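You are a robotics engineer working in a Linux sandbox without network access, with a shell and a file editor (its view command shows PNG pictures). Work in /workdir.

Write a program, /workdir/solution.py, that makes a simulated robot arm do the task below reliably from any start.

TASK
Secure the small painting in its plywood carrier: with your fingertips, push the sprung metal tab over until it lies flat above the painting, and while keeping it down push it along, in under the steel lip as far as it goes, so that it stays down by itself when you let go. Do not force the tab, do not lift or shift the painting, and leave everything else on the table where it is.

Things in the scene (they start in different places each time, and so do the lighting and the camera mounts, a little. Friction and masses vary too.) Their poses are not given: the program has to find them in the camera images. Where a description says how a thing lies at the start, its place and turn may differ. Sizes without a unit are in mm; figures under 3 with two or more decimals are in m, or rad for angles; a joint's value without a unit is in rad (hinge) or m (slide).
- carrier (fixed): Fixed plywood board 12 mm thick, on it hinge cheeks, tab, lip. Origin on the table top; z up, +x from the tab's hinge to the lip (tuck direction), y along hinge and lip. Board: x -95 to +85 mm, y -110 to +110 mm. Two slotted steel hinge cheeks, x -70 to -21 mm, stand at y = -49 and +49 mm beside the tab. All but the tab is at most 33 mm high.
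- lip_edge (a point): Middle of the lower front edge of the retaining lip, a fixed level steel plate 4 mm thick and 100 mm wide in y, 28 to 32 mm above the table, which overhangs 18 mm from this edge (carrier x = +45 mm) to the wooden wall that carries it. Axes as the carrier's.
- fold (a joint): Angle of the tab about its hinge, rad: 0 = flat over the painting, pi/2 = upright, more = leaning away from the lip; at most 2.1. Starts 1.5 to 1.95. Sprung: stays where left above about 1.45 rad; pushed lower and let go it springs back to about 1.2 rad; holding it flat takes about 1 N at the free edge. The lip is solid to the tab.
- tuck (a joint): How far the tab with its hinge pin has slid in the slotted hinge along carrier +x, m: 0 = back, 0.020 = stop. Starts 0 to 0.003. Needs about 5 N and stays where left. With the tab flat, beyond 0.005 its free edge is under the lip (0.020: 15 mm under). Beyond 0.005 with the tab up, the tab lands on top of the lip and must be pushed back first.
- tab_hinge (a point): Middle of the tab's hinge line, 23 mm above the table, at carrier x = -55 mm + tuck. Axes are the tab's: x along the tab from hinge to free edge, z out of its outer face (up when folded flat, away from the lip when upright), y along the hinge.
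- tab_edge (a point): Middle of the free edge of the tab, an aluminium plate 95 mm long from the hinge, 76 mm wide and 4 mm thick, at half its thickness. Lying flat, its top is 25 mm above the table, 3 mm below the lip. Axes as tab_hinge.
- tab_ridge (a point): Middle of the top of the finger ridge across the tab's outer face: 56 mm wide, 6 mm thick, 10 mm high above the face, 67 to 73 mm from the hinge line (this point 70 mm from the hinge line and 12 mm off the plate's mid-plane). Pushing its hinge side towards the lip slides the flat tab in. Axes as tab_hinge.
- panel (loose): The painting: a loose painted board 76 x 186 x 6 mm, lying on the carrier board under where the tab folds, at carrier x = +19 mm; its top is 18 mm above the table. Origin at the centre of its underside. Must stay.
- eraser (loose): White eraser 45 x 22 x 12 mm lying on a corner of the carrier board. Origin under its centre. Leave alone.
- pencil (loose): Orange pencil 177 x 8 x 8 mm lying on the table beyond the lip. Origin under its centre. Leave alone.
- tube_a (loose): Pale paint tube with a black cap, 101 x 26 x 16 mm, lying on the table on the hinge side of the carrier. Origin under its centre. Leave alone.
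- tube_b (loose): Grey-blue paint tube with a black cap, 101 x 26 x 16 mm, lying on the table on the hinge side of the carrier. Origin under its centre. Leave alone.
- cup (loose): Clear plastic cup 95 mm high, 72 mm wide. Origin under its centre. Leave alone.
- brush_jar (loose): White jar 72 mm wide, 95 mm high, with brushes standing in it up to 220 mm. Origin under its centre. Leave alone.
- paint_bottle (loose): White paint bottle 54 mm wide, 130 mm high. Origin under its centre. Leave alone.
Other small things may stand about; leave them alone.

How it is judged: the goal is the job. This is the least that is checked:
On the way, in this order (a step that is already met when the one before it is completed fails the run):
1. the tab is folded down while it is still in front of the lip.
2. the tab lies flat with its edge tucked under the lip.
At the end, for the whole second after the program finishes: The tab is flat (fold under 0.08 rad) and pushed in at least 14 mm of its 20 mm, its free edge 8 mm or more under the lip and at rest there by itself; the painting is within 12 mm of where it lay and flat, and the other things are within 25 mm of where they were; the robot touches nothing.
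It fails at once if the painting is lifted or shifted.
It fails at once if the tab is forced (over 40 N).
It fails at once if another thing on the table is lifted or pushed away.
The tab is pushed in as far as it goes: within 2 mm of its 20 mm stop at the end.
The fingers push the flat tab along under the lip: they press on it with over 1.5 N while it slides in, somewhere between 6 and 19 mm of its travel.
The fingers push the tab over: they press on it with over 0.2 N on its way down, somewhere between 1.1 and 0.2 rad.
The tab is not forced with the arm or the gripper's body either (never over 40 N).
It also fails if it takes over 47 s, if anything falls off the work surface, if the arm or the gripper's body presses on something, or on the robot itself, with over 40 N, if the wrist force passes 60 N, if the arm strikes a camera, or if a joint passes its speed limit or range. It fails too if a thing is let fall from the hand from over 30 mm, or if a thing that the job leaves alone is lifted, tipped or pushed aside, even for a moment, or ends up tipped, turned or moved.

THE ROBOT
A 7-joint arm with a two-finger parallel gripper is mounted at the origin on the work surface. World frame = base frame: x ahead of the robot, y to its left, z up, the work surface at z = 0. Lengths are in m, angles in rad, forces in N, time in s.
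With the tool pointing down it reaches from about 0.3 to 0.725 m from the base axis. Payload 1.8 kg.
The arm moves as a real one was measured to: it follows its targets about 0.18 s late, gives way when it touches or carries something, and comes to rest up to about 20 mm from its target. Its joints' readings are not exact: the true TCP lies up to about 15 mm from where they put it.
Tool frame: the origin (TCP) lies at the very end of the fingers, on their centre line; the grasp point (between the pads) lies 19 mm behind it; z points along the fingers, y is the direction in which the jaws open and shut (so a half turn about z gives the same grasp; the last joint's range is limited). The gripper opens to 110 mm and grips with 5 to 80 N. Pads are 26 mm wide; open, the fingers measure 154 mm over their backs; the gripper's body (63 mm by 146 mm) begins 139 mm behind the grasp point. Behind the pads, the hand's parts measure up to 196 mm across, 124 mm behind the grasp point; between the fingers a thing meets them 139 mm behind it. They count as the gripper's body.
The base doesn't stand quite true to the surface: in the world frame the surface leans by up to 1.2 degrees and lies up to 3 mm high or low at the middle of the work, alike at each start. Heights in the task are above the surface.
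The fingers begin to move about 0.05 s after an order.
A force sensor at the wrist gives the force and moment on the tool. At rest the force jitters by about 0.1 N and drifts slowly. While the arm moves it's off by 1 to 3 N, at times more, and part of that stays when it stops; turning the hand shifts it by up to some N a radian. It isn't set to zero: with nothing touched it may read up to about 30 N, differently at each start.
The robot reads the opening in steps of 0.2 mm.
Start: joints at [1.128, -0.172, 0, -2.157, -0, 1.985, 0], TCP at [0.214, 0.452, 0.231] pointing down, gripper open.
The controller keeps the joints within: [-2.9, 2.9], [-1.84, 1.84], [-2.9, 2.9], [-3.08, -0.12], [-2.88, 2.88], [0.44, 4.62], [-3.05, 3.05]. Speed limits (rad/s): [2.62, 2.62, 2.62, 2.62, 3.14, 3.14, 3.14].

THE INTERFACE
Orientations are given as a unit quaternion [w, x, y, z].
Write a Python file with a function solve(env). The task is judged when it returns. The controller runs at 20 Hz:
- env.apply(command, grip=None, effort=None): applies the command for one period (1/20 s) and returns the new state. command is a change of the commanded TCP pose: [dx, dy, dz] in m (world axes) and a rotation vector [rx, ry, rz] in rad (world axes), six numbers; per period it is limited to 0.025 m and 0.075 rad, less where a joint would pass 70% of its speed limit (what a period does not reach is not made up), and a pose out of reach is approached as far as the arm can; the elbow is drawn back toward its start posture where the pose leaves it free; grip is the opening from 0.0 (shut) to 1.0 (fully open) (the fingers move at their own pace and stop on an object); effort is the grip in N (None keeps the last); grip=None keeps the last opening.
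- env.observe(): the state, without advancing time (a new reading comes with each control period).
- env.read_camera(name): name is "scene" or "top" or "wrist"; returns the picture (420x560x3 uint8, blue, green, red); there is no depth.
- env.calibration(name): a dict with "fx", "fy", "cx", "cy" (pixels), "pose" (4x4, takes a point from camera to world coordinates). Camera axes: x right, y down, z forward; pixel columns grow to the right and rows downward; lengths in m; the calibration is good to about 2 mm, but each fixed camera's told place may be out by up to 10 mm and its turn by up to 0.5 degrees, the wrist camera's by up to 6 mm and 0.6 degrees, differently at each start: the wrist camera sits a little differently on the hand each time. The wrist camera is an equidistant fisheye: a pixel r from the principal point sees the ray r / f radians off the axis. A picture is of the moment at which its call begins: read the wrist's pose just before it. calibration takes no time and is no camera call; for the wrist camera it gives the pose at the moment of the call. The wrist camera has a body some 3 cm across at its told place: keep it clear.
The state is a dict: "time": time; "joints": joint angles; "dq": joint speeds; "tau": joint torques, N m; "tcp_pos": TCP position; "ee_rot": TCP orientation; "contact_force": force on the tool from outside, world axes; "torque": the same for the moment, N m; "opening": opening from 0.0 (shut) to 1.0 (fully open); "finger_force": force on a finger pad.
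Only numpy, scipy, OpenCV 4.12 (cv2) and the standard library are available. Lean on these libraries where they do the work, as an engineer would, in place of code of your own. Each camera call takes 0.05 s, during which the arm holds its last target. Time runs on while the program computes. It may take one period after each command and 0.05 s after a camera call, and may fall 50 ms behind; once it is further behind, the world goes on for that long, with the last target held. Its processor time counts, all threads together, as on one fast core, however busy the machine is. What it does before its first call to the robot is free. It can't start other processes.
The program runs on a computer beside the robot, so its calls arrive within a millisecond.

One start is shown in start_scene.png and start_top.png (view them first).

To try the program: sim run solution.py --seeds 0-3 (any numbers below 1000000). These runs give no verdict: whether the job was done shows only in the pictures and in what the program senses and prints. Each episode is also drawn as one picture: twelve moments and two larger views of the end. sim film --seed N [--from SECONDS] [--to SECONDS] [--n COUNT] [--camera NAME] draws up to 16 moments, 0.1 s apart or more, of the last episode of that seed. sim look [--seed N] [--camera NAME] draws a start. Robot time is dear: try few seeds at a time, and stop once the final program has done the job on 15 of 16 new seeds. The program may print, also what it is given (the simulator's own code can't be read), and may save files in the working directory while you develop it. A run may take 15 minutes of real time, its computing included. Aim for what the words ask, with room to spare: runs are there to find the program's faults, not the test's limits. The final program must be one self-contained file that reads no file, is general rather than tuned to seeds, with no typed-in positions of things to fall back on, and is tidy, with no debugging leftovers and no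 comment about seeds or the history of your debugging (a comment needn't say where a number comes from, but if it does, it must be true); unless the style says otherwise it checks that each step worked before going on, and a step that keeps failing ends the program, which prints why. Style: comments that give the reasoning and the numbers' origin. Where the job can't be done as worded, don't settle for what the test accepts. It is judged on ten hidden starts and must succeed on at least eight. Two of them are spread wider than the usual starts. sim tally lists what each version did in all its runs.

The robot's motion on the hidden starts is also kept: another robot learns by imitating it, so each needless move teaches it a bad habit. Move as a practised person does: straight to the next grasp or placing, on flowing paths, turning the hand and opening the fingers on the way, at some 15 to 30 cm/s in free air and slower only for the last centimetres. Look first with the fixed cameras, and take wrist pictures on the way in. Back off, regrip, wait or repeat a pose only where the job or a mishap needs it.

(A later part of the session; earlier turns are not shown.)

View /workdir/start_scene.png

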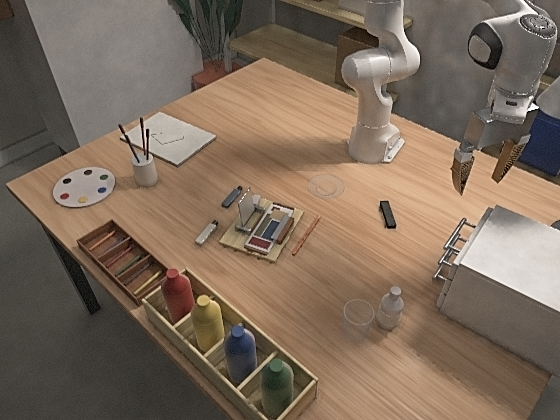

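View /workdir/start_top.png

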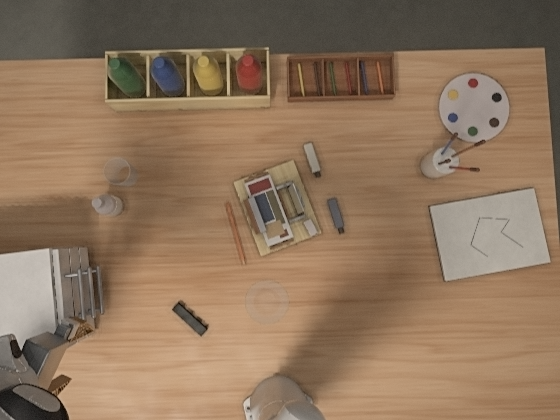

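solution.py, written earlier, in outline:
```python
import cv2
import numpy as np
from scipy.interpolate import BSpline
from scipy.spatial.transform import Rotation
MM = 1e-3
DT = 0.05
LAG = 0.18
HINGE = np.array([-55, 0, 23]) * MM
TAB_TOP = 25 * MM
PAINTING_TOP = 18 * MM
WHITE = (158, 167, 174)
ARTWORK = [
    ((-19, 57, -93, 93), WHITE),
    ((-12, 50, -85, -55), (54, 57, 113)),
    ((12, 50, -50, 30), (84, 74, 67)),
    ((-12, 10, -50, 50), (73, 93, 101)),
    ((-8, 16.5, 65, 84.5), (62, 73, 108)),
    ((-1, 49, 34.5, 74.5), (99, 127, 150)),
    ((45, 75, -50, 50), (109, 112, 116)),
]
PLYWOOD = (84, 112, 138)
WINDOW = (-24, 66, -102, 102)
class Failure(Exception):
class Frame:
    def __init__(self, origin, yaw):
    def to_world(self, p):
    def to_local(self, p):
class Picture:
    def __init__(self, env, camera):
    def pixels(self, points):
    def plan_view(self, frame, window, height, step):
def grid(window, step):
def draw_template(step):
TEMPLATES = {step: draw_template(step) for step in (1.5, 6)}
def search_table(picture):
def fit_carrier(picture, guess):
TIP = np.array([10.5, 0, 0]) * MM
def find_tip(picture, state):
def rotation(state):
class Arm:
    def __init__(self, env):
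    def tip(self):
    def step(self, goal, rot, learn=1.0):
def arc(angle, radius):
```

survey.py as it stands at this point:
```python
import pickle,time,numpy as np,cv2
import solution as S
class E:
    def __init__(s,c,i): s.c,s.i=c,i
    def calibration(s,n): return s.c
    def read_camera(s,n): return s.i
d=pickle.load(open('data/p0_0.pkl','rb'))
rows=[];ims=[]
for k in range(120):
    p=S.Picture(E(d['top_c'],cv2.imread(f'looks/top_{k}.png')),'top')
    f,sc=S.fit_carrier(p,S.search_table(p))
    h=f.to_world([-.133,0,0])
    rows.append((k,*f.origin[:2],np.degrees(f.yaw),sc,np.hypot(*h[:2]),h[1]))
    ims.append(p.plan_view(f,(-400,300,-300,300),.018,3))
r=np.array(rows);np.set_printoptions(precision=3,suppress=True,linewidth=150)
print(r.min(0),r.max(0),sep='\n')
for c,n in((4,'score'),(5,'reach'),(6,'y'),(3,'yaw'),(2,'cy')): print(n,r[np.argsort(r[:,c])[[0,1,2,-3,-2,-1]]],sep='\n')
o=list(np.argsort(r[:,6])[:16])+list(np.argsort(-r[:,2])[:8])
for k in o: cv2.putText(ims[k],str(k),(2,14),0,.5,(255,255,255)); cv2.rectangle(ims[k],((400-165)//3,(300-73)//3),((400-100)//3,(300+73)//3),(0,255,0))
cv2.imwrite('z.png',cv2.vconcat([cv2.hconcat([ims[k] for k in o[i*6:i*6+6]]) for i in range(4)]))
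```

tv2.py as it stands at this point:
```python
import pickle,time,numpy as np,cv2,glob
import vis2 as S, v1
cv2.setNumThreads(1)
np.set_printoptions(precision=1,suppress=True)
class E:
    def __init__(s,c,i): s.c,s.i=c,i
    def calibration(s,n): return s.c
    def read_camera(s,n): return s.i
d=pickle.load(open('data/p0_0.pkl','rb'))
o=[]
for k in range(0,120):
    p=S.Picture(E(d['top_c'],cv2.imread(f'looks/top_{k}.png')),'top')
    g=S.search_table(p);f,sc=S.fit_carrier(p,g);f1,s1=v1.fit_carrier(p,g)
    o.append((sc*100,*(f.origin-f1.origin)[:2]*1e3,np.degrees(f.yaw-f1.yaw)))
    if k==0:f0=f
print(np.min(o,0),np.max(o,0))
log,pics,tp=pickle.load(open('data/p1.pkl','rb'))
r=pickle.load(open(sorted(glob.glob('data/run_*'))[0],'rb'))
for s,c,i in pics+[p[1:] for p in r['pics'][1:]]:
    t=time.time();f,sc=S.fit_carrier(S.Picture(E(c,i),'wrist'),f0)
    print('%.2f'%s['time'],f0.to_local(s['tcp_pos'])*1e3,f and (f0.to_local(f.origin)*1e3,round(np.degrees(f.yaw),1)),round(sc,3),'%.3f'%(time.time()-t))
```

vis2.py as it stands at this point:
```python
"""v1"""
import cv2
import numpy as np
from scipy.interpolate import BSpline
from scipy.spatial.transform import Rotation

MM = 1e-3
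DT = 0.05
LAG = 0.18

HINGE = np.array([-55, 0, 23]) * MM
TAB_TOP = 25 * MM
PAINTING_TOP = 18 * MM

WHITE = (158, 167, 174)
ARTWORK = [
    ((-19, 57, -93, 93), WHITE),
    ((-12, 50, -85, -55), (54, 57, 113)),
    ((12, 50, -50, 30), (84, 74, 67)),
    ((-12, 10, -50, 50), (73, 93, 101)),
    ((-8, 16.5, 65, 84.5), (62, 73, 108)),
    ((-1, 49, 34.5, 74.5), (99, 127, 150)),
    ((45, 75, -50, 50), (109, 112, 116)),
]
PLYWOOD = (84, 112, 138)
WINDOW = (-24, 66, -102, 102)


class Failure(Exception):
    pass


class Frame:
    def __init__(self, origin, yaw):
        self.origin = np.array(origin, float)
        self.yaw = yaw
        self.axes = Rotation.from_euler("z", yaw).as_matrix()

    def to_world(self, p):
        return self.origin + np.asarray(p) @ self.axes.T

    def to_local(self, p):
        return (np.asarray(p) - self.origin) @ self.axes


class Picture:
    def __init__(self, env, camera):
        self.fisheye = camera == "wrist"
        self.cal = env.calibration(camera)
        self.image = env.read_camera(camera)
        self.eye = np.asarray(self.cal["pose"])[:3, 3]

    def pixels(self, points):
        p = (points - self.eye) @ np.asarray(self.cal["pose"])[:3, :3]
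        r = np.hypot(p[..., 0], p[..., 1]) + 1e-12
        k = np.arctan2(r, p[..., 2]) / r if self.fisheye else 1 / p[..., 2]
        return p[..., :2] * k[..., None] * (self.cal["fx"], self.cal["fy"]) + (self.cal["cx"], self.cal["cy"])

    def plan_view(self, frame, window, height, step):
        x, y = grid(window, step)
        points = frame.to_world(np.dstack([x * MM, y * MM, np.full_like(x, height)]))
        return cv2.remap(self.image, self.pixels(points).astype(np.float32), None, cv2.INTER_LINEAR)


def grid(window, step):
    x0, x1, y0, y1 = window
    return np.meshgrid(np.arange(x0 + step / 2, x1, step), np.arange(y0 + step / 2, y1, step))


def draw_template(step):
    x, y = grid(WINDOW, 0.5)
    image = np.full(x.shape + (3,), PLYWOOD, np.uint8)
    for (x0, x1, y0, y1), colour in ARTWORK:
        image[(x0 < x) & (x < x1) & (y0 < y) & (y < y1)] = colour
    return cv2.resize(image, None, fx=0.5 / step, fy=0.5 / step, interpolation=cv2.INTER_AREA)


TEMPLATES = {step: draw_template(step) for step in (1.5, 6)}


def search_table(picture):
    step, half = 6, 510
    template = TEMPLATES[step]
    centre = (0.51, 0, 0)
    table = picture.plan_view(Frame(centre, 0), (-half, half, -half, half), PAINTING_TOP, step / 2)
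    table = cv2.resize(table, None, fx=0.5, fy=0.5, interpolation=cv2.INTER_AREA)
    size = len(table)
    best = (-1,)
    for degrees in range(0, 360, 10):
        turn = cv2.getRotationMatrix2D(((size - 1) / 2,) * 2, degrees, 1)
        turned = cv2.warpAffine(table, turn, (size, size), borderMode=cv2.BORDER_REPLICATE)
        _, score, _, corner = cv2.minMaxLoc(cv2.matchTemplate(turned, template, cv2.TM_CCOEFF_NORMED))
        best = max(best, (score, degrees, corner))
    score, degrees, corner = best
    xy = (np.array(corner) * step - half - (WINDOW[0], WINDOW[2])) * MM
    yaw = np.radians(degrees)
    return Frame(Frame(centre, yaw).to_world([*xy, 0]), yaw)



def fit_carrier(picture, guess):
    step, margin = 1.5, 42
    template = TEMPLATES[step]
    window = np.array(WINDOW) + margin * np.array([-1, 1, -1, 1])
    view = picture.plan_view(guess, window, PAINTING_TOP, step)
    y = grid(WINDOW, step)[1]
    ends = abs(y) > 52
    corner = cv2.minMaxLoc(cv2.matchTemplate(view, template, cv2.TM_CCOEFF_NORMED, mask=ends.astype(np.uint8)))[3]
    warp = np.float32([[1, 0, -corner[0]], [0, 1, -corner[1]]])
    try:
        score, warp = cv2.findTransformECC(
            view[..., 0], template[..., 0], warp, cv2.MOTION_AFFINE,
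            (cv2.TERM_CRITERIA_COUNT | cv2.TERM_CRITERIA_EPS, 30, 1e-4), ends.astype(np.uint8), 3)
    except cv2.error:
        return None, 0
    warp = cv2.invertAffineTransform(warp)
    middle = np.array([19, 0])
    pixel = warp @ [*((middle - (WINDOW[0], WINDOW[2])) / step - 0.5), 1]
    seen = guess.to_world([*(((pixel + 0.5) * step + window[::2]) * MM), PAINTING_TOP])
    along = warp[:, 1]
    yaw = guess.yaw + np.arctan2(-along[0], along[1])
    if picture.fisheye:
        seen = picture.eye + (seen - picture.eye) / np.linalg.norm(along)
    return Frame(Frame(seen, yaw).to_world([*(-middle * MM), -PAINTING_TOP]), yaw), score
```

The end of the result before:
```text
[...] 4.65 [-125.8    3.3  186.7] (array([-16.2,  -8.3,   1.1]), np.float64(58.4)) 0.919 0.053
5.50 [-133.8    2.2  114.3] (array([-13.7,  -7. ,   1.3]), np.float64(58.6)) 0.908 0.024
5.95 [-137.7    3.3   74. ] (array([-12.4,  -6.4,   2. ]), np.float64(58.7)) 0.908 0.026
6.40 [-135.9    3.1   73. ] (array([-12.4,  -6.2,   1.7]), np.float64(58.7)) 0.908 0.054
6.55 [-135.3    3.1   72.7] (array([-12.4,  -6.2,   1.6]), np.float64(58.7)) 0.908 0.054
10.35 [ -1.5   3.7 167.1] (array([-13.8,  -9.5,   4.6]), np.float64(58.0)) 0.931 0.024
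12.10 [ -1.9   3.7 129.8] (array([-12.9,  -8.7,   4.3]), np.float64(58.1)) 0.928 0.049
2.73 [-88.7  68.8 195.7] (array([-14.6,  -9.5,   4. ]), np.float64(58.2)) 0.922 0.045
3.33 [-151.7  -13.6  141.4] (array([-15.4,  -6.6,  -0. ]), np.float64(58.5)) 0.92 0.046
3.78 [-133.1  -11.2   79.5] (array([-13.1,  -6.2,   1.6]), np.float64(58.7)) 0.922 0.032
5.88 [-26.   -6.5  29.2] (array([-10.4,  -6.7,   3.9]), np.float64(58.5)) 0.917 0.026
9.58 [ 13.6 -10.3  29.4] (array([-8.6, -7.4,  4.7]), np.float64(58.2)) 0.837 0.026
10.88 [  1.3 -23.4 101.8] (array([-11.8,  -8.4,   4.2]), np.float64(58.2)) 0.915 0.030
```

```bash
cd /workdir; sed -i 's/30, 1e-4), ends.astype(np.uint8), 3)/12, 2e-4), ends.astype(np.uint8), 5)/' vis2.py; cat > tv3.py <<'E'
import pickle,time,numpy as np,cv2,glob
import vis2 as S, v1
cv2.setNumThreads(1)
np.set_printoptions(precision=1,suppress=True)
class E:
    def __init__(s,c,i): s.c,s.i=c,i
    def calibration(s,n): return s.c
    def read_camera(s,n): return s.i
d=pickle.load(open('data/p0_0.pkl','rb'))
o=[]
for k in range(0,120):
    p=S.Picture(E(d['top_c'],cv2.imread(f'looks/top_{k}.png')),'top')
    g=S.search_table(p);f,sc=S.fit_carrier(p,g);f2,s2=S.fit_carrier(p,f);f1,s1=v1.fit_carrier(p,g)
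    o.append((sc*100,*(f.origin-f1.origin)[:2]*1e3,np.degrees(f.yaw-f1.yaw),s2*100,*(f2.origin-f1.origin)[:2]*1e3,np.degrees(f2.yaw-f1.yaw)))
    if k==0:f0=f
print(np.min(o,0),np.max(o,0))
r=pickle.load(open(sorted(glob.glob('data/run_*'))[0],'rb'))
rng=np.random.default_rng(0)
for _,s,c,i in r['pics'][1:]:
    p=S.Picture(E(c,i),'wrist');f,_=S.fit_carrier(p,f0);o=[]
    for j in range(60):
        t=time.time();g,sc=S.fit_carrier(p,S.Frame(f.origin+rng.uniform(-1,1,3)*[.027,.027,.015],f.yaw+rng.uniform(-.05,.05)))
        o.append((*(g.origin-f.origin)*1e3,np.degrees(g.yaw-f.yaw),sc*100,(time.time()-t)*1e3))
    print(np.min(o,0),np.max(o,0))
# false-match scores
o=[]
for j in range(200):
    p=S.Picture(E(d['top_c'],cv2.imread(f'looks/top_0.png')),'top')
    g=S.Frame([rng.uniform(.3,.9),rng.uniform(-.5,.5),0],rng.uniform(0,6.28))
    o.append(S.fit_carrier(p,g)[1]*100)
print(np.sort(o)[-10:])
E
python3 tv3.py
```

```text
[77.6 -0.4 -0.9 -1.  78.2 -0.4 -0.7 -0.2] [96.7  0.3  2.4  1.4 97.3  0.4  0.4  0.2]
[-0.1 -0.1 -0.1 -0.  92.1 16.9] [ 0.1  0.   0.7  0.1 94.2 32. ]
[-0.2 -0.1 -0.2 -0.  91.4 17.3] [ 0.1  0.1  0.6  0.  93.3 31. ]
[-0.1 -0.  -0.6 -0.  91.3 17. ] [ 0.1  0.2  0.   0.  93.7 32.5]
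[-0.2 -0.1 -0.3 -0.1 90.9 19.1] [ 0.1  0.   0.1  0.  93.3 33.7]
[-0.2 -0.2 -0.2 -0.2 81.6 20. ] [ 0.3  0.3  0.1  0.3 84.9 34.5]
[-0.1 -0.1 -0.2 -0.  90.8 17.4] [ 0.1  0.1  0.2  0.1 92.8 32.6]
[53.9 54.  54.8 54.8 55.3 56.4 59.  60.6 61.7 65.2]
```

```bash
cd /workdir; cat vis2.py > solution.py; cat >> solution.py <<'E'


TIP = np.array([10.5, 0, 0]) * MM


def find_tip(picture, state):
    rot = rotation(state)
    told = state["tcp_pos"] + rot.apply(TIP)
    u, v = np.round(picture.pixels(told)).astype(int)
    reach, half = 16, 20
    size = reach + half
    patch = cv2.GaussianBlur(picture.image[v - size:v + size + 1, u - size:u + size + 1], (0, 0), 0.8).astype(np.float32)
    yellow = np.clip((patch[..., 1] - patch[..., 0]) / (patch[..., 1] + 8), 0.2, 0.42)
    dv, du = np.mgrid[-half:half + 1, -half:half + 1]
    wedge = np.clip(dv - np.maximum(-0.75 * du, 0.55 * du) + 0.5, 0, 1).astype(np.float32)
    _, score, _, corner = cv2.minMaxLoc(cv2.matchTemplate(yellow, wedge, cv2.TM_CCOEFF_NORMED))
    shift = np.array([u, v]) + corner - reach - picture.pixels(told)
    metres = np.linalg.norm(told - picture.eye) / picture.cal["fx"]
    return TIP + rot.inv().apply(np.asarray(picture.cal["pose"])[:3, :2] @ shift * metres), score


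def rotation(state):
    return Rotation.from_quat(state["ee_rot"], scalar_first=True)


class Arm:
    def __init__(self, env):
        self.env = env
        self.state = env.observe()
        self.target = self.state["tcp_pos"].copy()
        self.target_rot = rotation(self.state)
        self.tip_offset = TIP
        self.trim = np.zeros(3)
        self.goals = [(self.state["time"], self.tip)]

    @property
    def tip(self):
        return self.state["tcp_pos"] + rotation(self.state).apply(self.tip_offset)

    def step(self, goal, rot, learn):
        if learn:
            times, goals = zip(*self.goals[-12:])
            due = np.array([np.interp(self.state["time"] - LAG, times, axis) for axis in np.transpose(goals)])
            self.trim = np.clip(self.trim + 0.12 * (due - self.tip), -0.025, 0.025)
        move = goal - rot.apply(self.tip_offset) + self.trim - self.target
        move *= min(1, 0.0245 / (np.linalg.norm(move) + 1e-12))
        turn = (rot * self.target_rot.inv()).as_rotvec()
        turn *= min(1, 0.07 / (np.linalg.norm(turn) + 1e-12))
        self.state = self.env.apply([*move, *turn], grip=0.0, effort=30)
        self.target += move
        self.target_rot = Rotation.from_rotvec(turn) * self.target_rot
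        self.goals.append((self.state["time"], goal))


class Path:
    def __init__(self, rows):
        rows = np.array(rows, float) * MM
        spans = len(rows) - 3
        knots = np.clip(np.arange(-3, spans + 4), 0, spans)
        u = np.linspace(0, spans, 40 * spans)
        samples = BSpline(knots, rows, 3)(u)
        self.points = samples[:, :3]
        steps = np.linalg.norm(np.diff(self.points, axis=0), axis=1)
        speed = np.minimum(samples[1:, 3], np.sqrt(rows[0, 3] ** 2 + 2 * 0.6 * np.cumsum(steps)) if rows[0, 3] == 0 else np.inf)
        self.times = np.r_[0, np.cumsum(steps / speed)]
        self.row_times = np.interp(np.convolve(knots[1:-1], np.ones(3) / 3, "valid"), u, self.times)
        self.clock = 0

    def at(self, t):
        return np.array([np.interp(t, self.times, axis) for axis in self.points.T])
E
python3 - <<'E'
s=open('/workdir/solution.py').read()
a=s.index('class Path:')
s=s[:a]+'''class Path:
    def __init__(self, rows, from_rest=False):
        rows = np.array(rows, float) * MM
        spans = len(rows) - 3
        knots = np.clip(np.arange(-3, spans + 4), 0, spans)
        u = np.linspace(0, spans, 40 * spans)
        samples = BSpline(knots, rows, 3)(u)
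        self.points, speed = samples[:, :3], samples[1:, 3]
        steps = np.linalg.norm(np.diff(self.points, axis=0), axis=1)
        if from_rest:
            speed = np.minimum(speed, np.sqrt(2 * 0.6 * np.cumsum(steps)))
        self.times = np.r_[0, np.cumsum(steps / speed)]
        self.row_times = np.interp(np.convolve(knots[1:-1], np.ones(3) / 3, "valid"), u, self.times)
        self.clock = 0

    def at(self, t):
        return np.array([np.interp(t, self.times, axis) for axis in self.points.T])


def on_tab(angle, radius):
    c, s = np.cos(angle), np.sin(angle)
    return -55 + radius * c - 2 * s, 0, 23 + radius * s + 2 * c


TRACE = []


class Job:
    def __init__(self, env):
        self.env = env
        top = Picture(env, "top")
        self.carrier, score = fit_carrier(top, search_table(top))
        self.seen, self.seen_tip = self.carrier, TIP
        self.arm = Arm(env)
        self.start_rot = rotation(self.arm.state)
        self.goal = self.carrier.to_local(self.arm.tip)
        self.forces = [self.arm.state["contact_force"]]
        self.tips = [self.arm.tip]
        self.turned = 0
        self.phase = "approach"

    @property
    def tip(self):
        return self.seen.to_local(self.arm.tip)

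    def step(self, goal, learn=False):
        arm = self.arm
        if learn:
            self.carrier = Frame(self.carrier.origin + 0.25 * (self.seen.origin - self.carrier.origin), self.carrier.yaw + 0.25 * (self.seen.yaw - self.carrier.yaw))
            arm.tip_offset = arm.tip_offset + 0.25 * (self.seen_tip - arm.tip_offset)
        down = Rotation.from_euler("xz", [np.pi, self.carrier.yaw])
        u = self.turned
        rot = Rotation.from_rotvec((down * self.start_rot.inv()).as_rotvec() * u * u * (3 - 2 * u)) * self.start_rot
        self.goal = goal
        arm.step(self.carrier.to_world(goal), rot, learn)
        self.forces.append(arm.state["contact_force"])
        self.tips.append(arm.tip)
        TRACE.append((self.phase, arm.state["time"], goal.copy(), self.tip, (self.forces[-1] - self.forces[0]) @ self.carrier.axes, arm.trim @ self.carrier.axes))

    def follow(self, path, row=-1, until=None, learn=True):
        while path.clock < path.row_times[row]:
            held = self.env.observe()["time"] - self.arm.state["time"]
            path.clock += DT + min(held, DT)
            self.turned = max(self.turned, min(1, path.clock / path.row_times[2]))
            goal = path.at(path.clock)
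            self.step(goal, learn and goal[2] > 0.032)
            if until and until():
                return True
        return False

    def look(self, tip=False):
        state = self.env.observe()
        picture = Picture(self.env, "wrist")
        self.seen, score = fit_carrier(picture, self.seen)
        ts = 0
        if tip:
            self.seen_tip, ts = find_tip(picture, state)
        TRACE.append(("look", state["time"], self.seen.origin, self.seen.yaw, score, self.seen_tip, ts))
        return picture

    def flat(self):
        self.zero = np.median(self.forces[-12:-2], axis=0)
        return self.tip[2] < 0.04 and self.forces[-1][2] - self.zero[2] > 2.5

    def run(self):
        start = self.goal / MM
        over = np.array([-124, 0, 195])
        back = (start - over) / np.linalg.norm(start - over)
        rows = [(*start, 280), (*(over + 200 * back), 280), (*(over + 60 * back), 240), (-124, 0, 185, 190),
                (-122, 0, 115, 170), (-115, 0, 75, 140), (-75, 0, 75, 130), (-45, 0, 75, 120)]
        rows += [(*on_tab(a, r), v) for a, r, v in [(1.0, 54, 110), (0.75, 53, 100), (0.5, 52, 70), (0.25, 51, 40), (0, 51, 25)]]
        rows += [(-4, 0, 15, 25), (-4, 0, 3, 25)]
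        path = Path(rows, from_rest=True)
        self.follow(path, 3)
        self.look(True)
        self.follow(path, 6)
        self.look(True)
        self.phase = "fold"
        if not self.follow(path, until=self.flat):
            raise Failure("not flat")
        self.look()
        self.phase = "tuck"
        for i in range(60):
            force = (self.forces[-1] - self.zero) @ self.carrier.axes
            stalled = np.linalg.norm(self.tips[-1] - self.tips[-4]) < 1 * MM
            if -force[0] > 20 or (-force[0] > 10 and stalled and self.tip[0] > 0.026):
                break
            self.step(self.goal + [(0.09 if i < 3 else 0.05) * DT, 0, np.clip(0.00012 * (force[2] - 4), -0.001, 0.001)])
        self.phase = "release"
        x, y, z = self.carrier.to_local(self.arm.tip) / MM
        first = (self.goal + self.arm.trim @ self.carrier.axes) / MM
        self.arm.trim[:] = 0
        path = Path([(*first, 200), (x + 8, y, z, 150), (x + 2, y, z + 15, 120), (x, y, z + 40, 200), (x - 10, y, z + 70, 200), (x - 15, y, z + 85, 60)])
        self.follow(path, learn=False)
        self.look()


def solve(env):
    Job(env).run()
'''
open('/workdir/solution.py','w').write(s)
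E
cat solution.py wrap.txt > dev.py; sim run dev.py --seeds 46,63,12
cat > tr.py <<'E'
import pickle,glob,sys,numpy as np
np.set_printoptions(precision=1,suppress=True,linewidth=200)
r=pickle.load(open(sorted(glob.glob('data/run_*'))[int(sys.argv[1])],'rb'));k=int(sys.argv[2]) if len(sys.argv)>2 else 2
for i,t in enumerate(r['globals']):
    if t[0]=='look': print('LOOK %.2f'%t[1],t[2]*1e3,'%.1f %.2f'%(np.degrees(t[3]),t[4]),t[5]*1e3,'%.2f'%t[6])
    elif i%k==0 and (t[1]>1.8): print(t[0][:4],'%.2f'%t[1],t[2]*1e3,t[3]*1e3,t[4],t[5]*1e3)
E
python3 tr.py -3; python3 tr.py -2 4;  python3 tr.py -1 4
```

```text
seed 46: ran (9.67 s, 0.12 s of it while the program computed)
  peaks (forces smoothed over 0.04 s; joint_speed as a share of its limit): {'wrist_N': 12.32, 'joint_speed': 0.32}
seed 63: ran (7.6 s, 0.1 s of it while the program computed)
  peaks (forces smoothed over 0.04 s; joint_speed as a share of its limit): {'wrist_N': 13.37, 'joint_speed': 0.32}
seed 12: ran (7.58 s, 0.13 s of it while the program computed)
  peaks (forces smoothed over 0.04 s; joint_speed as a share of its limit): {'wrist_N': 14.14, 'joint_speed': 0.19}
seed 12 drawn, picture: /workdir/pics/film_6_12.png
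seed 46 drawn, picture: /workdir/pics/film_6_46.png
seed 63 drawn, picture: /workdir/pics/film_6_63.png
3 run
appr 1.83 [-117.3    6.9  174.9] [-97.8  35.  194.6] [-0.5 -0.2  0.7] [-2.   0.5 -0.2]
LOOK 1.83 [453.7 206.    8.4] 68.8 0.86 [14.  -0.2  0.9] 0.67
appr 1.93 [-121.4    1.9  157.4] [-103.9   36.6  180.8] [-0.5 -0.5  0.7] [-1.9 -0.1 -0.3]
appr 2.03 [-122.2    0.3  139.5] [-110.7   26.3  171.6] [-0.7 -0.2  1.4] [-2.4 -1.5 -1.5]
appr 2.13 [-121.3    0.   122.3] [-115.2   16.7  156.8] [ 0.2 -0.6  0.6] [-3.1 -2.8 -3.5]
appr 2.23 [-119.6    0.   105.9] [-119.2    8.8  138.4] [ 0.2 -0.6 -0.3] [-3.8 -3.9 -5.4]
appr 2.33 [-115.8    0.    90.8] [-121.9    3.2  119. ] [-1.2 -0.7 -1.3] [-3.9 -4.3 -6.5]
appr 2.43 [-106.8    0.    79.7] [-121.8    0.4  100.6] [-1.1  0.2 -1.9] [-3.3 -4.2 -6.8]
appr 2.53 [-93.7   0.   75.7] [-118.1   -0.3   84.9] [-1.2 -0.2 -0.8] [-2.5 -3.9 -6.4]
appr 2.63 [-80.4   0.   75. ] [-110.4    0.7   73.5] [-0.4  0.2 -1.3] [-1.4 -3.6 -5.6]
LOOK 2.68 [450.4 209.1   6.1] 69.3 0.75 [14.7 -1.6  1. ] 0.77
fold 2.83 [-55.    0.   74.7] [-88.9   1.8  69. ] [-0.2  0.5 -0.9] [ 1.3 -4.4 -3.3]
fold 2.93 [-43.    0.   73.5] [-74.9   0.9  71.1] [-1.3  0.5 -0.3] [ 3.5 -5.6 -1.4]
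fold 3.03 [-31.9   0.   70.4] [-59.2  -0.9  73.7] [-1.4  0.1 -0.5] [ 5.4 -6.4 -0.3]
fold 3.13 [-22.7   0.   64.9] [-45.1  -1.9  74. ] [-0.9  0.4  0.3] [ 6.6 -6.5  0. ]
fold 3.23 [-16.    0.   57.7] [-33.4  -1.7  71.5] [-0.9 -0.1  0.3] [ 7.5 -6.3 -0.1]
fold 3.33 [-11.5   0.   50.8] [-24.2  -1.1  66.5] [-0.4  0.2  0.7] [ 8.2 -6.  -0.6]
fold 3.43 [-8.8  0.  44.9] [-16.5  -1.   59.5] [-0.4  0.1  1.3] [ 8.9 -5.8 -1.3]
fold 3.53 [-7.1  0.  40. ] [-10.2  -0.9  52.2] [0.  0.5 1.7] [ 9.1 -5.7 -2. ]
fold 3.63 [-6.   0.  35.8] [-5.7 -0.8 45.4] [-0.3 -0.3  1.7] [ 8.8 -5.5 -2.6]
fold 3.73 [-5.3  0.  32.2] [-2.8 -0.7 39.7] [0.  0.2 1.3] [ 8.  -5.3 -2.9]
fold 3.83 [-4.8  0.  29. ] [-1.3 -0.7 35.1] [0.6 0.7 1.2] [ 8.  -5.3 -2.9]
fold 3.93 [-4.5  0.  26.1] [-0.7 -0.8 31.7] [0.8 0.7 1.5] [ 8.  -5.3 -2.9]
fold 4.03 [-4.3  0.  23.4] [-0.1 -0.8 29.1] [0.7 0.9 1.9] [ 8.  -5.3 -2.9]
fold 4.13 [-4.1  0.  20.7] [ 0.3 -0.8 26.8] [0.5 0.9 1.7] [ 8.  -5.3 -2.9]
fold 4.23 [-4.1  0.  18.2] [ 0.6 -0.8 24.5] [1.1 0.6 1.9] [ 8.  -5.3 -2.9]
fold 4.33 [-4.   0.  15.6] [ 0.9 -0.9 22.3] [-0.3  1.3  6.7] [ 8.  -5.3 -2.9]
LOOK 4.33 [448.5 210.9   7.1] 68.9 0.87 [14.7 -1.6  1. ] 0.00
tuck 4.43 [ 0.5  0.  15.8] [-0.  -3.6 21.3] [-1.3  2.6  8.3] [ 8.  -5.3 -2.9]
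tuck 4.53 [ 9.5  0.  16.4] [ 0.4 -3.5 21.4] [-3.1  1.7  7.6] [ 8.  -5.3 -2.9]
tuck 4.63 [14.5  0.  16.7] [ 2.  -3.6 21.6] [-4.2  1.1  5.8] [ 8.  -5.3 -2.9]
tuck 4.73 [19.5  0.  16.7] [ 6.1 -4.1 21.6] [-3.9  0.8  5.9] [ 8.  -5.3 -2.9]
tuck 4.83 [24.5  0.  16.8] [11.7 -4.7 21.6] [-4.3  0.8  6.7] [ 8.  -5.3 -2.9]
tuck 4.93 [29.5  0.  17. ] [17.4 -5.  21.4] [-4.9  0.8  7.1] [ 8.  -5.3 -2.9]
tuck 5.03 [34.5  0.  17.4] [21.5 -5.1 21.4] [-5.3  1.1  7.5] [ 8.  -5.3 -2.9]
tuck 5.13 [39.5  0.  17.7] [25.3 -5.  21.5] [-5.7  0.9  6.5] [ 8.  -5.3 -2.9]
tuck 5.23 [44.5  0.  18. ] [29.6 -5.1 21.5] [-5.3  1.1  6.9] [ 8.  -5.3 -2.9]
tuck 5.33 [49.5  0.  18.2] [33.7 -4.7 21.5] [-10.8  -0.2   7.4] [ 8.  -5.3 -2.9]
tuck 5.43 [54.5  0.  18.8] [33.5 -5.3 21.1] [-9.6  1.2  8.4] [ 8.  -5.3 -2.9]
rele 5.53 [56.1 -4.3 19. ] [33.6 -4.8 21.1] [-11.9  -0.6   7.8] [0. 0. 0.]
rele 5.63 [42.5 -3.  27.3] [33.3 -5.2 21. ] [-8.7  0.6  7.6] [0. 0. 0.]
rele 5.73 [37.1 -2.8 40.2] [33.  -5.6 21.6] [-5.4  1.8  4.1] [0. 0. 0.]
rele 5.83 [34.4 -2.8 55.6] [32.6 -5.5 24. ] [-3.7  0.6 -0.6] [0. 0. 0.]
rele 5.93 [30.2 -2.8 73.6] [32.4 -5.7 29.9] [-1.5 -0.1 -1.8] [0. 0. 0.]
rele 6.03 [24.8 -2.8 91. ] [33.  -6.  42.5] [ 0.1  0.2 -1.4] [0. 0. 0.]
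rele 6.13 [ 20.9  -2.8 103. ] [32.8 -5.6 61.4] [-0.7  0.5  0.4] [0. 0. 0.]
rele 6.23 [ 19.5  -2.8 107.1] [30.6 -5.  81.6] [-0.1  0.9  1. ] [0. 0. 0.]
LOOK 6.23 [450.  209.6   6.7] 68.7 0.85 [14.7 -1.6  1. ] 0.00
appr 1.82 [298.3 131.1 211. ] [344.8 159.1 209.6] [ 0.6 -0.   0.2] [-3.3  4.5  1.8]
appr 2.02 [245.9 114.8 209. ] [297.2 143.3 212.1] [ 0.2 -1.   0.2] [-3.8 -2.4  2.6]
appr 2.23 [193.8  98.6 207. ] [243.6 121.  212.1] [ 1.1 -0.6 -0.1] [-6.  -8.   1.4]
appr 2.42 [142.2  82.6 204.9] [189.1 100.2 208. ] [-0.9 -0.5 -0.6] [ -6.7 -10.8   0.2]
appr 2.62 [ 91.1  66.8 202.9] [138.9  82.  204.4] [-1.1 -0.2 -0.2] [ -7.1 -11.9  -0.1]
appr 2.83 [ 40.9  51.2 200.8] [ 88.6  63.8 202.9] [ 0.7 -0.2  0.7] [ -8.3 -12.    0. ]
appr 3.02 [ -8.2  36.  198.6] [ 34.3  44.9 201.2] [-0.3 -0.1  1.1] [ -8.9 -10.6  -0.2]
appr 3.23 [-54.8  21.5 195.4] [-17.2  32.1 198.7] [-0.2 -0.5  1.1] [-7.5 -8.7 -0.4]
appr 3.42 [-96.9   8.4 187.9] [-61.7  20.  194.8] [-0.6  0.6  0.8] [-5.7 -8.  -0.5]
LOOK 3.58 [ 581.4 -233.3   -0.3] 98.2 0.92 [18.1 -0.9  1.9] 0.68
appr 3.83 [-121.5    0.   124.5] [-110.1    0.4  157.2] [-0.4 -0.7  0.3] [-6.6 -8.7 -0.1]
appr 4.03 [-116.5    0.    92.6] [-118.3   -0.4  117.8] [-0.2  0.7 -0.6] [-8.4 -9.7  0.2]
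appr 4.22 [-95.4   0.   76. ] [-118.9   -6.3   86.6] [-1.  -0.7 -1.1] [-7.9 -8.9  2.1]
LOOK 4.38 [ 582.2 -229.9   -0.1] 98.5 0.92 [18.8 -1.6  2. ] 0.86
fold 4.62 [-44.5   0.   73.7] [-81.6 -10.1  68.8] [-2.  -0.1  0.3] [-0.4 -0.7  6.6]
fold 4.83 [-23.7   0.   65.7] [-48.7  -8.7  74.7] [-1.2 -0.5  0.5] [4.4 4.3 8.2]
fold 5.03 [-12.    0.   51.7] [-22.2  -4.5  70.2] [-0.1 -0.1  0.5] [6.  8.  6.5]
fold 5.22 [-7.3  0.  40.6] [-7.7  0.6 55.3] [-0.5 -0.6  1.6] [5.2 9.2 3.6]
fold 5.42 [-5.4  0.  32.7] [-0.6  3.9 42.2] [-0.9 -0.5  1.5] [2.8 8.3 1.9]
fold 5.62 [-4.5  0.  26.5] [ 1.3  5.5 36.6] [-0.7 -0.6  1.7] [2.8 8.3 1.9]
fold 5.83 [-4.2  0.  21.1] [ 2.1  5.7 32.7] [-0.6 -0.3  1.7] [2.8 8.3 1.9]
fold 6.03 [-4.  0. 16.] [ 2.6  5.6 28.1] [-0.1 -0.6  2.7] [2.8 8.3 1.9]
LOOK 6.08 [ 585.2 -227.6    2.4] 98.7 0.89 [18.8 -1.6  2. ] 0.00
tuck 6.22 [ 5.   0.  15.1] [ 0.9  8.7 24.6] [0.1 1.  8.5] [2.8 8.3 1.9]
tuck 6.42 [17.   0.  16.3] [ 1.6  8.1 24.5] [-3.8  2.1  7.7] [2.8 8.3 1.9]
tuck 6.62 [27.   0.  17.1] [ 5.6  6.8 24.4] [-4.4  0.8  6.6] [2.8 8.3 1.9]
tuck 6.83 [37.   0.  17.4] [15.4  4.8 24.3] [-4.9  1.   6.1] [2.8 8.3 1.9]
tuck 7.03 [47.   0.  17.6] [21.9  4.7 24.2] [-6.1  0.8  6.4] [2.8 8.3 1.9]
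tuck 7.22 [57.   0.  17.8] [31.   4.5 24.3] [-5.9  1.   6.2] [2.8 8.3 1.9]
tuck 7.42 [67.   0.  17.9] [34.4  4.2 24.2] [-9.3  0.6  5.6] [2.8 8.3 1.9]
rele 7.62 [57.7  4.2 24.7] [34.7  4.  24.2] [-11.4   0.9   4.3] [0. 0. 0.]
rele 7.83 [39.   0.9 45.1] [33.6  4.2 25.5] [-3.2 -0.3  0.4] [0. 0. 0.]
rele 8.03 [32.   0.9 78.7] [32.6  5.3 36.1] [-0.9  0.3 -1.3] [0. 0. 0.]
rele 8.22 [ 22.8   0.9 107.8] [29.7  3.5 67.7] [ 1.  -0.   0.5] [0. 0. 0.]
LOOK 8.32 [ 586.1 -229.     2.8] 98.5 0.93 [18.8 -1.6  2. ] 0.00
LOOK 1.95 [538.  268.7   2.8] 90.7 0.80 [14.  -3.   0.8] 0.82
appr 2.20 [-121.7    0.   126.9] [-125.9   25.   160.8] [0.1 0.5 0.4] [  1.5 -11.2  -0.7]
appr 2.40 [-117.2    0.    94.7] [-124.2    6.8  123.5] [-0.4 -0.  -0.2] [  1.1 -12.3  -2.5]
appr 2.60 [-97.3   0.   76.3] [-117.5   -0.7   86.8] [-0.9 -0.6 -0.6] [  1.4 -11.6  -1.6]
appr 2.80 [-71.   0.  75.] [-98.3  -0.6  68.8] [-0.1 -0.2 -1.5] [  2.2 -10.4   1.1]
LOOK 2.80 [533.3 270.9   1.1] 91.1 0.82 [14.7 -3.7  1. ] 0.82
fold 3.00 [-46.2   0.   74. ] [-72.   -6.7  73.6] [ 0.6 -0.5 -0.3] [ 3.1 -9.9  3.2]
fold 3.20 [-25.    0.   66.6] [-44.3  -6.5  76.8] [ 0.1 -0.4 -0.1] [ 3.2 -7.9  3.4]
fold 3.40 [-12.5   0.   52.6] [-24.3  -1.5  70. ] [-0.3  0.5  0.6] [ 3.1 -6.1  1.8]
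fold 3.60 [-7.5  0.  41.2] [-12.3   0.8  56.2] [ 0.4 -0.3  1.4] [ 3.5 -6.1 -0.6]
fold 3.80 [-5.5  0.  33.2] [-5.3  1.  42.6] [0.5 0.1 2.2] [ 3.3 -6.6 -2.4]
fold 4.00 [-4.6  0.  26.9] [-2.7  0.8 33. ] [ 0.6 -0.1  2.8] [ 3.3 -6.6 -2.4]
LOOK 4.15 [533.  271.7   2.9] 90.5 0.85 [14.7 -3.7  1. ] 0.00
tuck 4.40 [11.8  0.  23.4] [-1.7  0.  27.6] [-3.5  0.9  5.7] [ 3.3 -6.6 -2.4]
tuck 4.60 [21.8  0.  23. ] [ 7.5 -0.9 27.5] [-3.1  0.7  6.3] [ 3.3 -6.6 -2.4]
tuck 4.80 [31.8  0.  22.9] [18.2 -2.2 27.5] [-4.3  1.2  6.2] [ 3.3 -6.6 -2.4]
tuck 5.00 [41.8  0.  23.2] [24.1 -2.2 27.4] [-4.9  1.1  6.4] [ 3.3 -6.6 -2.4]
tuck 5.20 [51.8  0.  23.3] [32.3 -2.3 27.4] [-5.3  1.1  6.2] [ 3.3 -6.6 -2.4]
tuck 5.40 [61.8  0.  23.7] [35.7 -2.3 27.1] [-8.5  1.3  6.9] [ 3.3 -6.6 -2.4]
rele 5.60 [53.3 -4.  27.7] [35.8 -2.4 26.9] [-10.2   1.5   7.3] [0. 0. 0.]
rele 5.80 [38.4 -2.4 51.2] [34.9 -3.  28.3] [-2.8  1.5  0.8] [0. 0. 0.]
rele 6.00 [30.7 -2.4 85.8] [34.3 -5.5 39.7] [ 0.  -0.2 -1.8] [0. 0. 0.]
rele 6.20 [ 22.2  -2.4 112. ] [31.8 -6.2 74.7] [ 0.6 -1.4  0.5] [0. 0. 0.]
LOOK 6.25 [534.7 271.4   2.3] 89.9 0.82 [14.7 -3.7  1. ] 0.00
```

```bash
cd /workdir; cat > show.py <<'E'
import pickle,glob,sys,numpy as np,cv2
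import solution as S
class E:
    def __init__(s,c,i): s.c,s.i=c,i
    def calibration(s,n): return s.c
    def read_camera(s,n): return s.i
rows=[]
for fn in sorted(glob.glob('data/run_*'))[-int(sys.argv[1]):]:
    r=pickle.load(open(fn,'rb'));L=[t for t in r['globals'] if t[0]=='look'];row=[]
    for (n,s,c,i),l in zip(r['pics'][1:],L):
        i=i.copy();p=S.Picture(E(c,i),'wrist')
        uv=p.pixels(s['tcp_pos']+S.rotation(s).apply(l[5]))
        if len(row)<2:
            a=cv2.resize(i[0:300,130:480],None,fx=4/3,fy=4/3,interpolation=cv2.INTER_CUBIC);cv2.circle(a,tuple(((uv-[130,0]+.5)*4/3).astype(int)),2,(0,0,255),-1)
        else: a=p.plan_view(S.Frame(l[2],l[3]),(-40,80,-60,60),.035,.3)
        row.append(a)
    rows.append(cv2.hconcat(row))
cv2.imwrite('z.png',cv2.vconcat(rows))
E
python3 show.py 3
```

View /workdir/z.png

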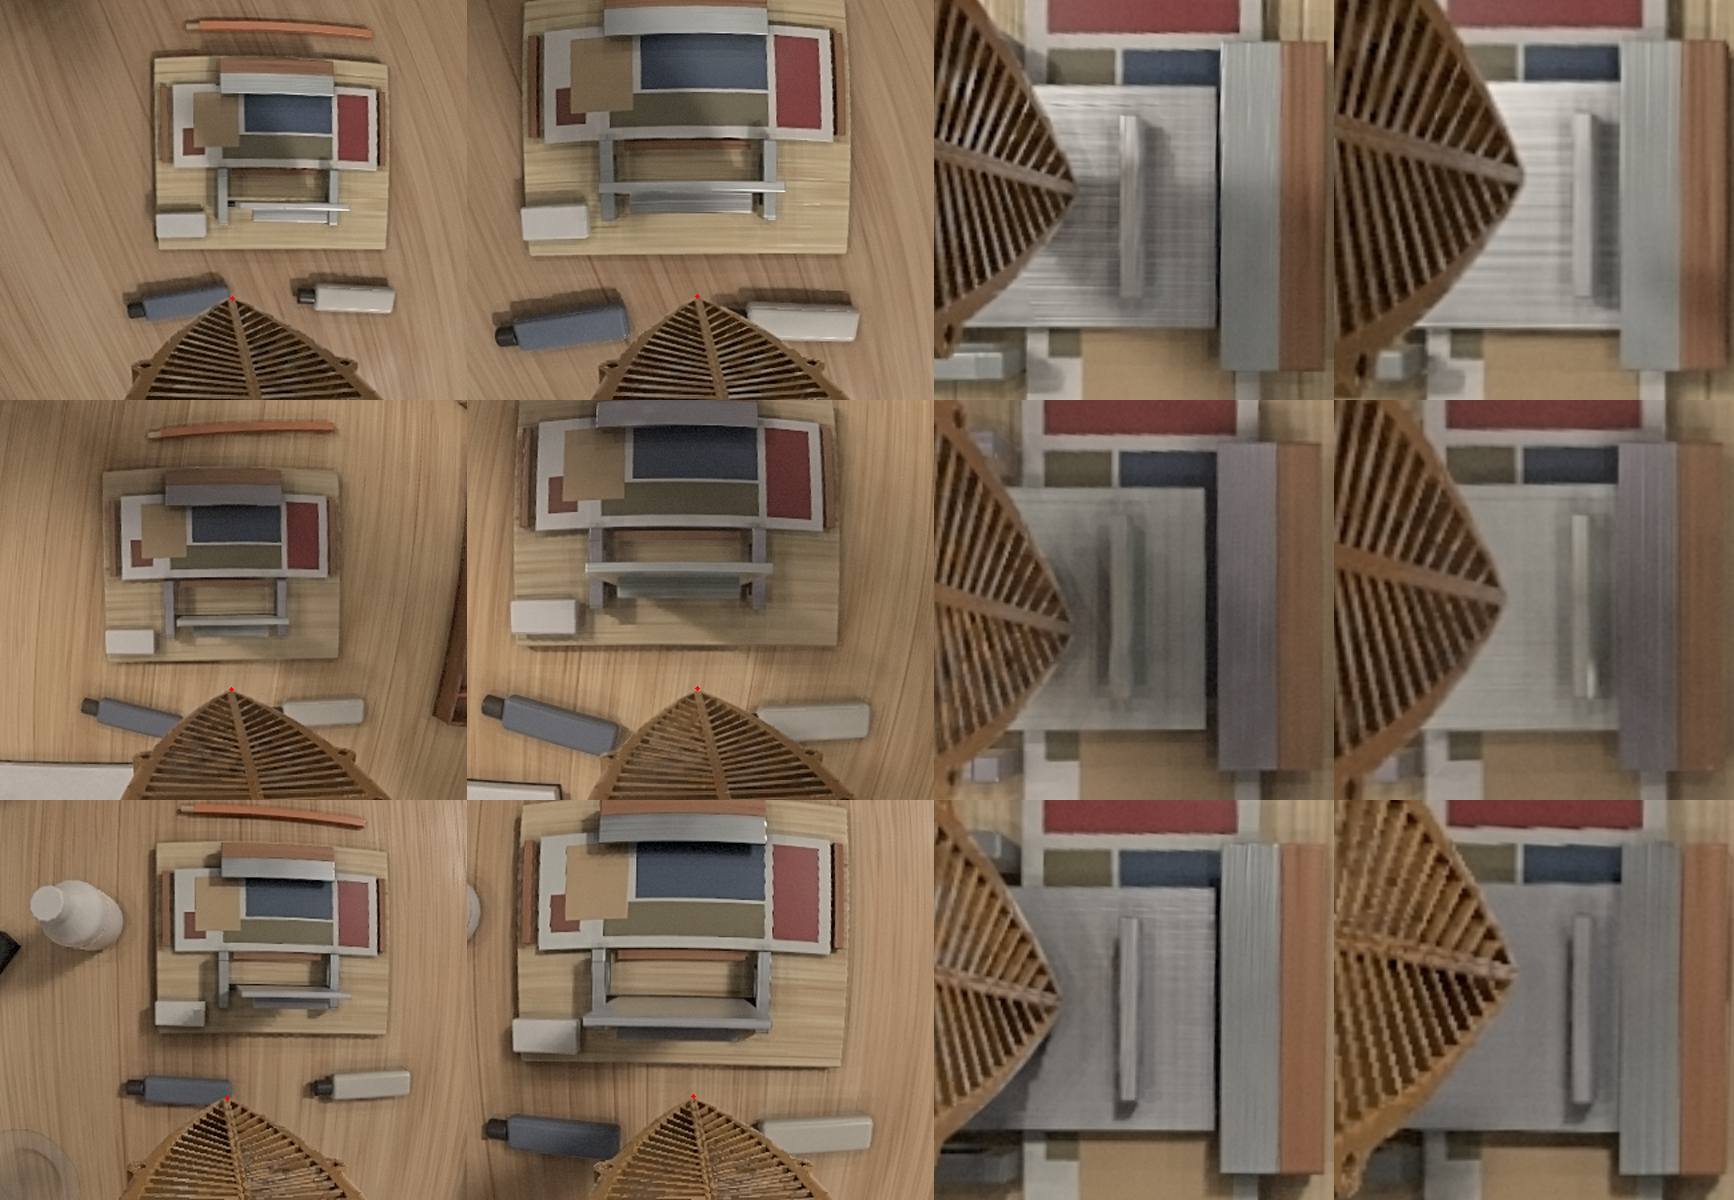

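```bash
cd /workdir; cat > tv4.py <<'E'
import pickle,glob,sys,numpy as np,cv2
import solution as S
np.set_printoptions(precision=2,suppress=True,linewidth=200)
class E:
    def __init__(s,c,i): s.c,s.i=c,i
    def calibration(s,n): return s.c
    def read_camera(s,n): return s.i
P=[]
for fn in sorted(glob.glob('data/run_*')):
    r=pickle.load(open(fn,'rb'));top=S.Picture(E(*r['pics'][0][2:]),'top');f,_=S.fit_carrier(top,S.search_table(top))
    for n,s,c,i in r['pics'][1:]:
        p=S.Picture(E(c,i),'wrist');f,sc=S.fit_carrier(p,f);P.append((p,f,s))
log,pics,tp=pickle.load(open('data/p1.pkl','rb'))
for s,c,i in pics[-2:]:
    p=S.Picture(E(c,i),'wrist');P.append((p,S.fit_carrier(p,P[0][1])[0],s))
print(np.array([S.fit_carrier(p,f)[1] for p,f,s in P]))
S.ARTWORK[:0]=[((-17,53,95,105),(48,66,95)),((-17,53,-105,-95),(48,66,95))]
S.TEMPLATES={k:S.draw_template(k) for k in (1.5,6)}
print(np.array([S.fit_carrier(p,f)[1] for p,f,s in P]))
cv2.imwrite('z.png',cv2.resize(cv2.hconcat([S.TEMPLATES[1.5][...,0]]+[p.plan_view(f,S.WINDOW,.018,1.5)[...,0] for p,f,s in P[5:]]),None,fx=2,fy=2))
def ridge(p,f):
    step=.5
    v=cv2.cvtColor(p.plan_view(f,(5,44,-36,36),.035,step),cv2.COLOR_BGR2GRAY)
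    x,y=S.grid((-6,6,-32,32),step)
    bar=((abs(x)<3)&(abs(y)<28)).astype(np.uint8)
    m=cv2.matchTemplate(v,bar,cv2.TM_CCOEFF_NORMED);_,sc,_,c=cv2.minMaxLoc(m)
    pr=m.max(0);pr[max(c[0]-8,0):c[0]+9]=-1
    return 5+6+c[0]*step-15,sc,pr.max()
def blue(p,f,w):
    b,g,r=p.plan_view(f,w,.018,1).mean((0,1));return (b-r)/(b+r)
for p,f,s in P: print('%.2f'%s['time'],f.to_local(s['tcp_pos'])*1e3,np.array(ridge(p,f)),np.array([blue(p,f,w) for w in [(22,38,-25,20),(22,38,-49,-43),(22,48,79,90)]]))
E
python3 tv4.py
```

View /workdir/z.png

```text
[0.94 0.93 0.94 0.94 0.85 0.92 0.88 0.77 0.87 0.85 0.93 0.92 0.9  0.94 0.82 0.83 0.84 0.85 0.94 0.94]
[0.96 0.95 0.95 0.95 0.86 0.95 0.9  0.82 0.9  0.88 0.93 0.92 0.91 0.95 0.88 0.89 0.9  0.87 0.96 0.96]
2.73 [-74.01  78.51 192.1 ] [-4.    0.43  0.37] [ 0.13  0.11 -0.05]
3.33 [-136.54   -5.87  142.  ] [9.   0.42 0.36] [ 0.12  0.11 -0.05]
3.78 [-120.34   -3.68   78.55] [9.   0.38 0.35] [ 0.12  0.12 -0.05]
5.88 [-15.59   0.41  25.51] [2.5  0.55 0.38] [-0.05  0.12 -0.05]
9.58 [22.24 -2.88 24.94] [20.5   0.46  0.03] [-0.08  0.1  -0.05]
10.88 [ 13.26 -15.07  98.18] [19.    0.68  0.38] [-0.05  0.1  -0.05]
1.83 [-103.35   50.77  186.12] [-4.    0.39  0.24] [ 0.11  0.1  -0.06]
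2.68 [-121.07   -0.96   72.92] [15.    0.19  0.13] [ 0.09  0.08 -0.06]
4.33 [-14.69  -5.38  22.37] [4.   0.37 0.16] [-0.04  0.11 -0.05]
6.23 [16.58 -4.81 82.76] [19.    0.53  0.22] [-0.03  0.1  -0.05]
3.58 [-94.47   7.65 189.4 ] [-4.    0.43  0.25] [ 0.06  0.05 -0.06]
4.38 [-129.54   -9.63   73.36] [13.    0.22  0.1 ] [ 0.07  0.07 -0.06]
6.08 [-18.07   6.98  26.51] [1.   0.54 0.5 ] [-0.05  0.06 -0.06]
8.32 [ 8.45  1.91 88.5 ] [19.    0.52  0.32] [-0.06  0.05 -0.06]
1.95 [-119.31   54.53  187.94] [18.    0.35  0.23] [ 0.09  0.06 -0.05]
2.80 [-114.49   -7.7    71.48] [18.    0.32  0.24] [ 0.1   0.08 -0.05]
4.15 [-17.48  -3.86  28.11] [4.   0.56 0.31] [-0.03  0.1  -0.05]
6.25 [15.92 -8.13 86.32] [20.    0.67  0.41] [-0.03  0.11 -0.05]
10.35 [ 12.33  13.28 162.83] [-2.    0.58  0.49] [ 0.12  0.1  -0.05]
12.10 [ 11.08  12.48 125.88] [-1.5   0.56  0.5 ] [ 0.11  0.11 -0.05]
```

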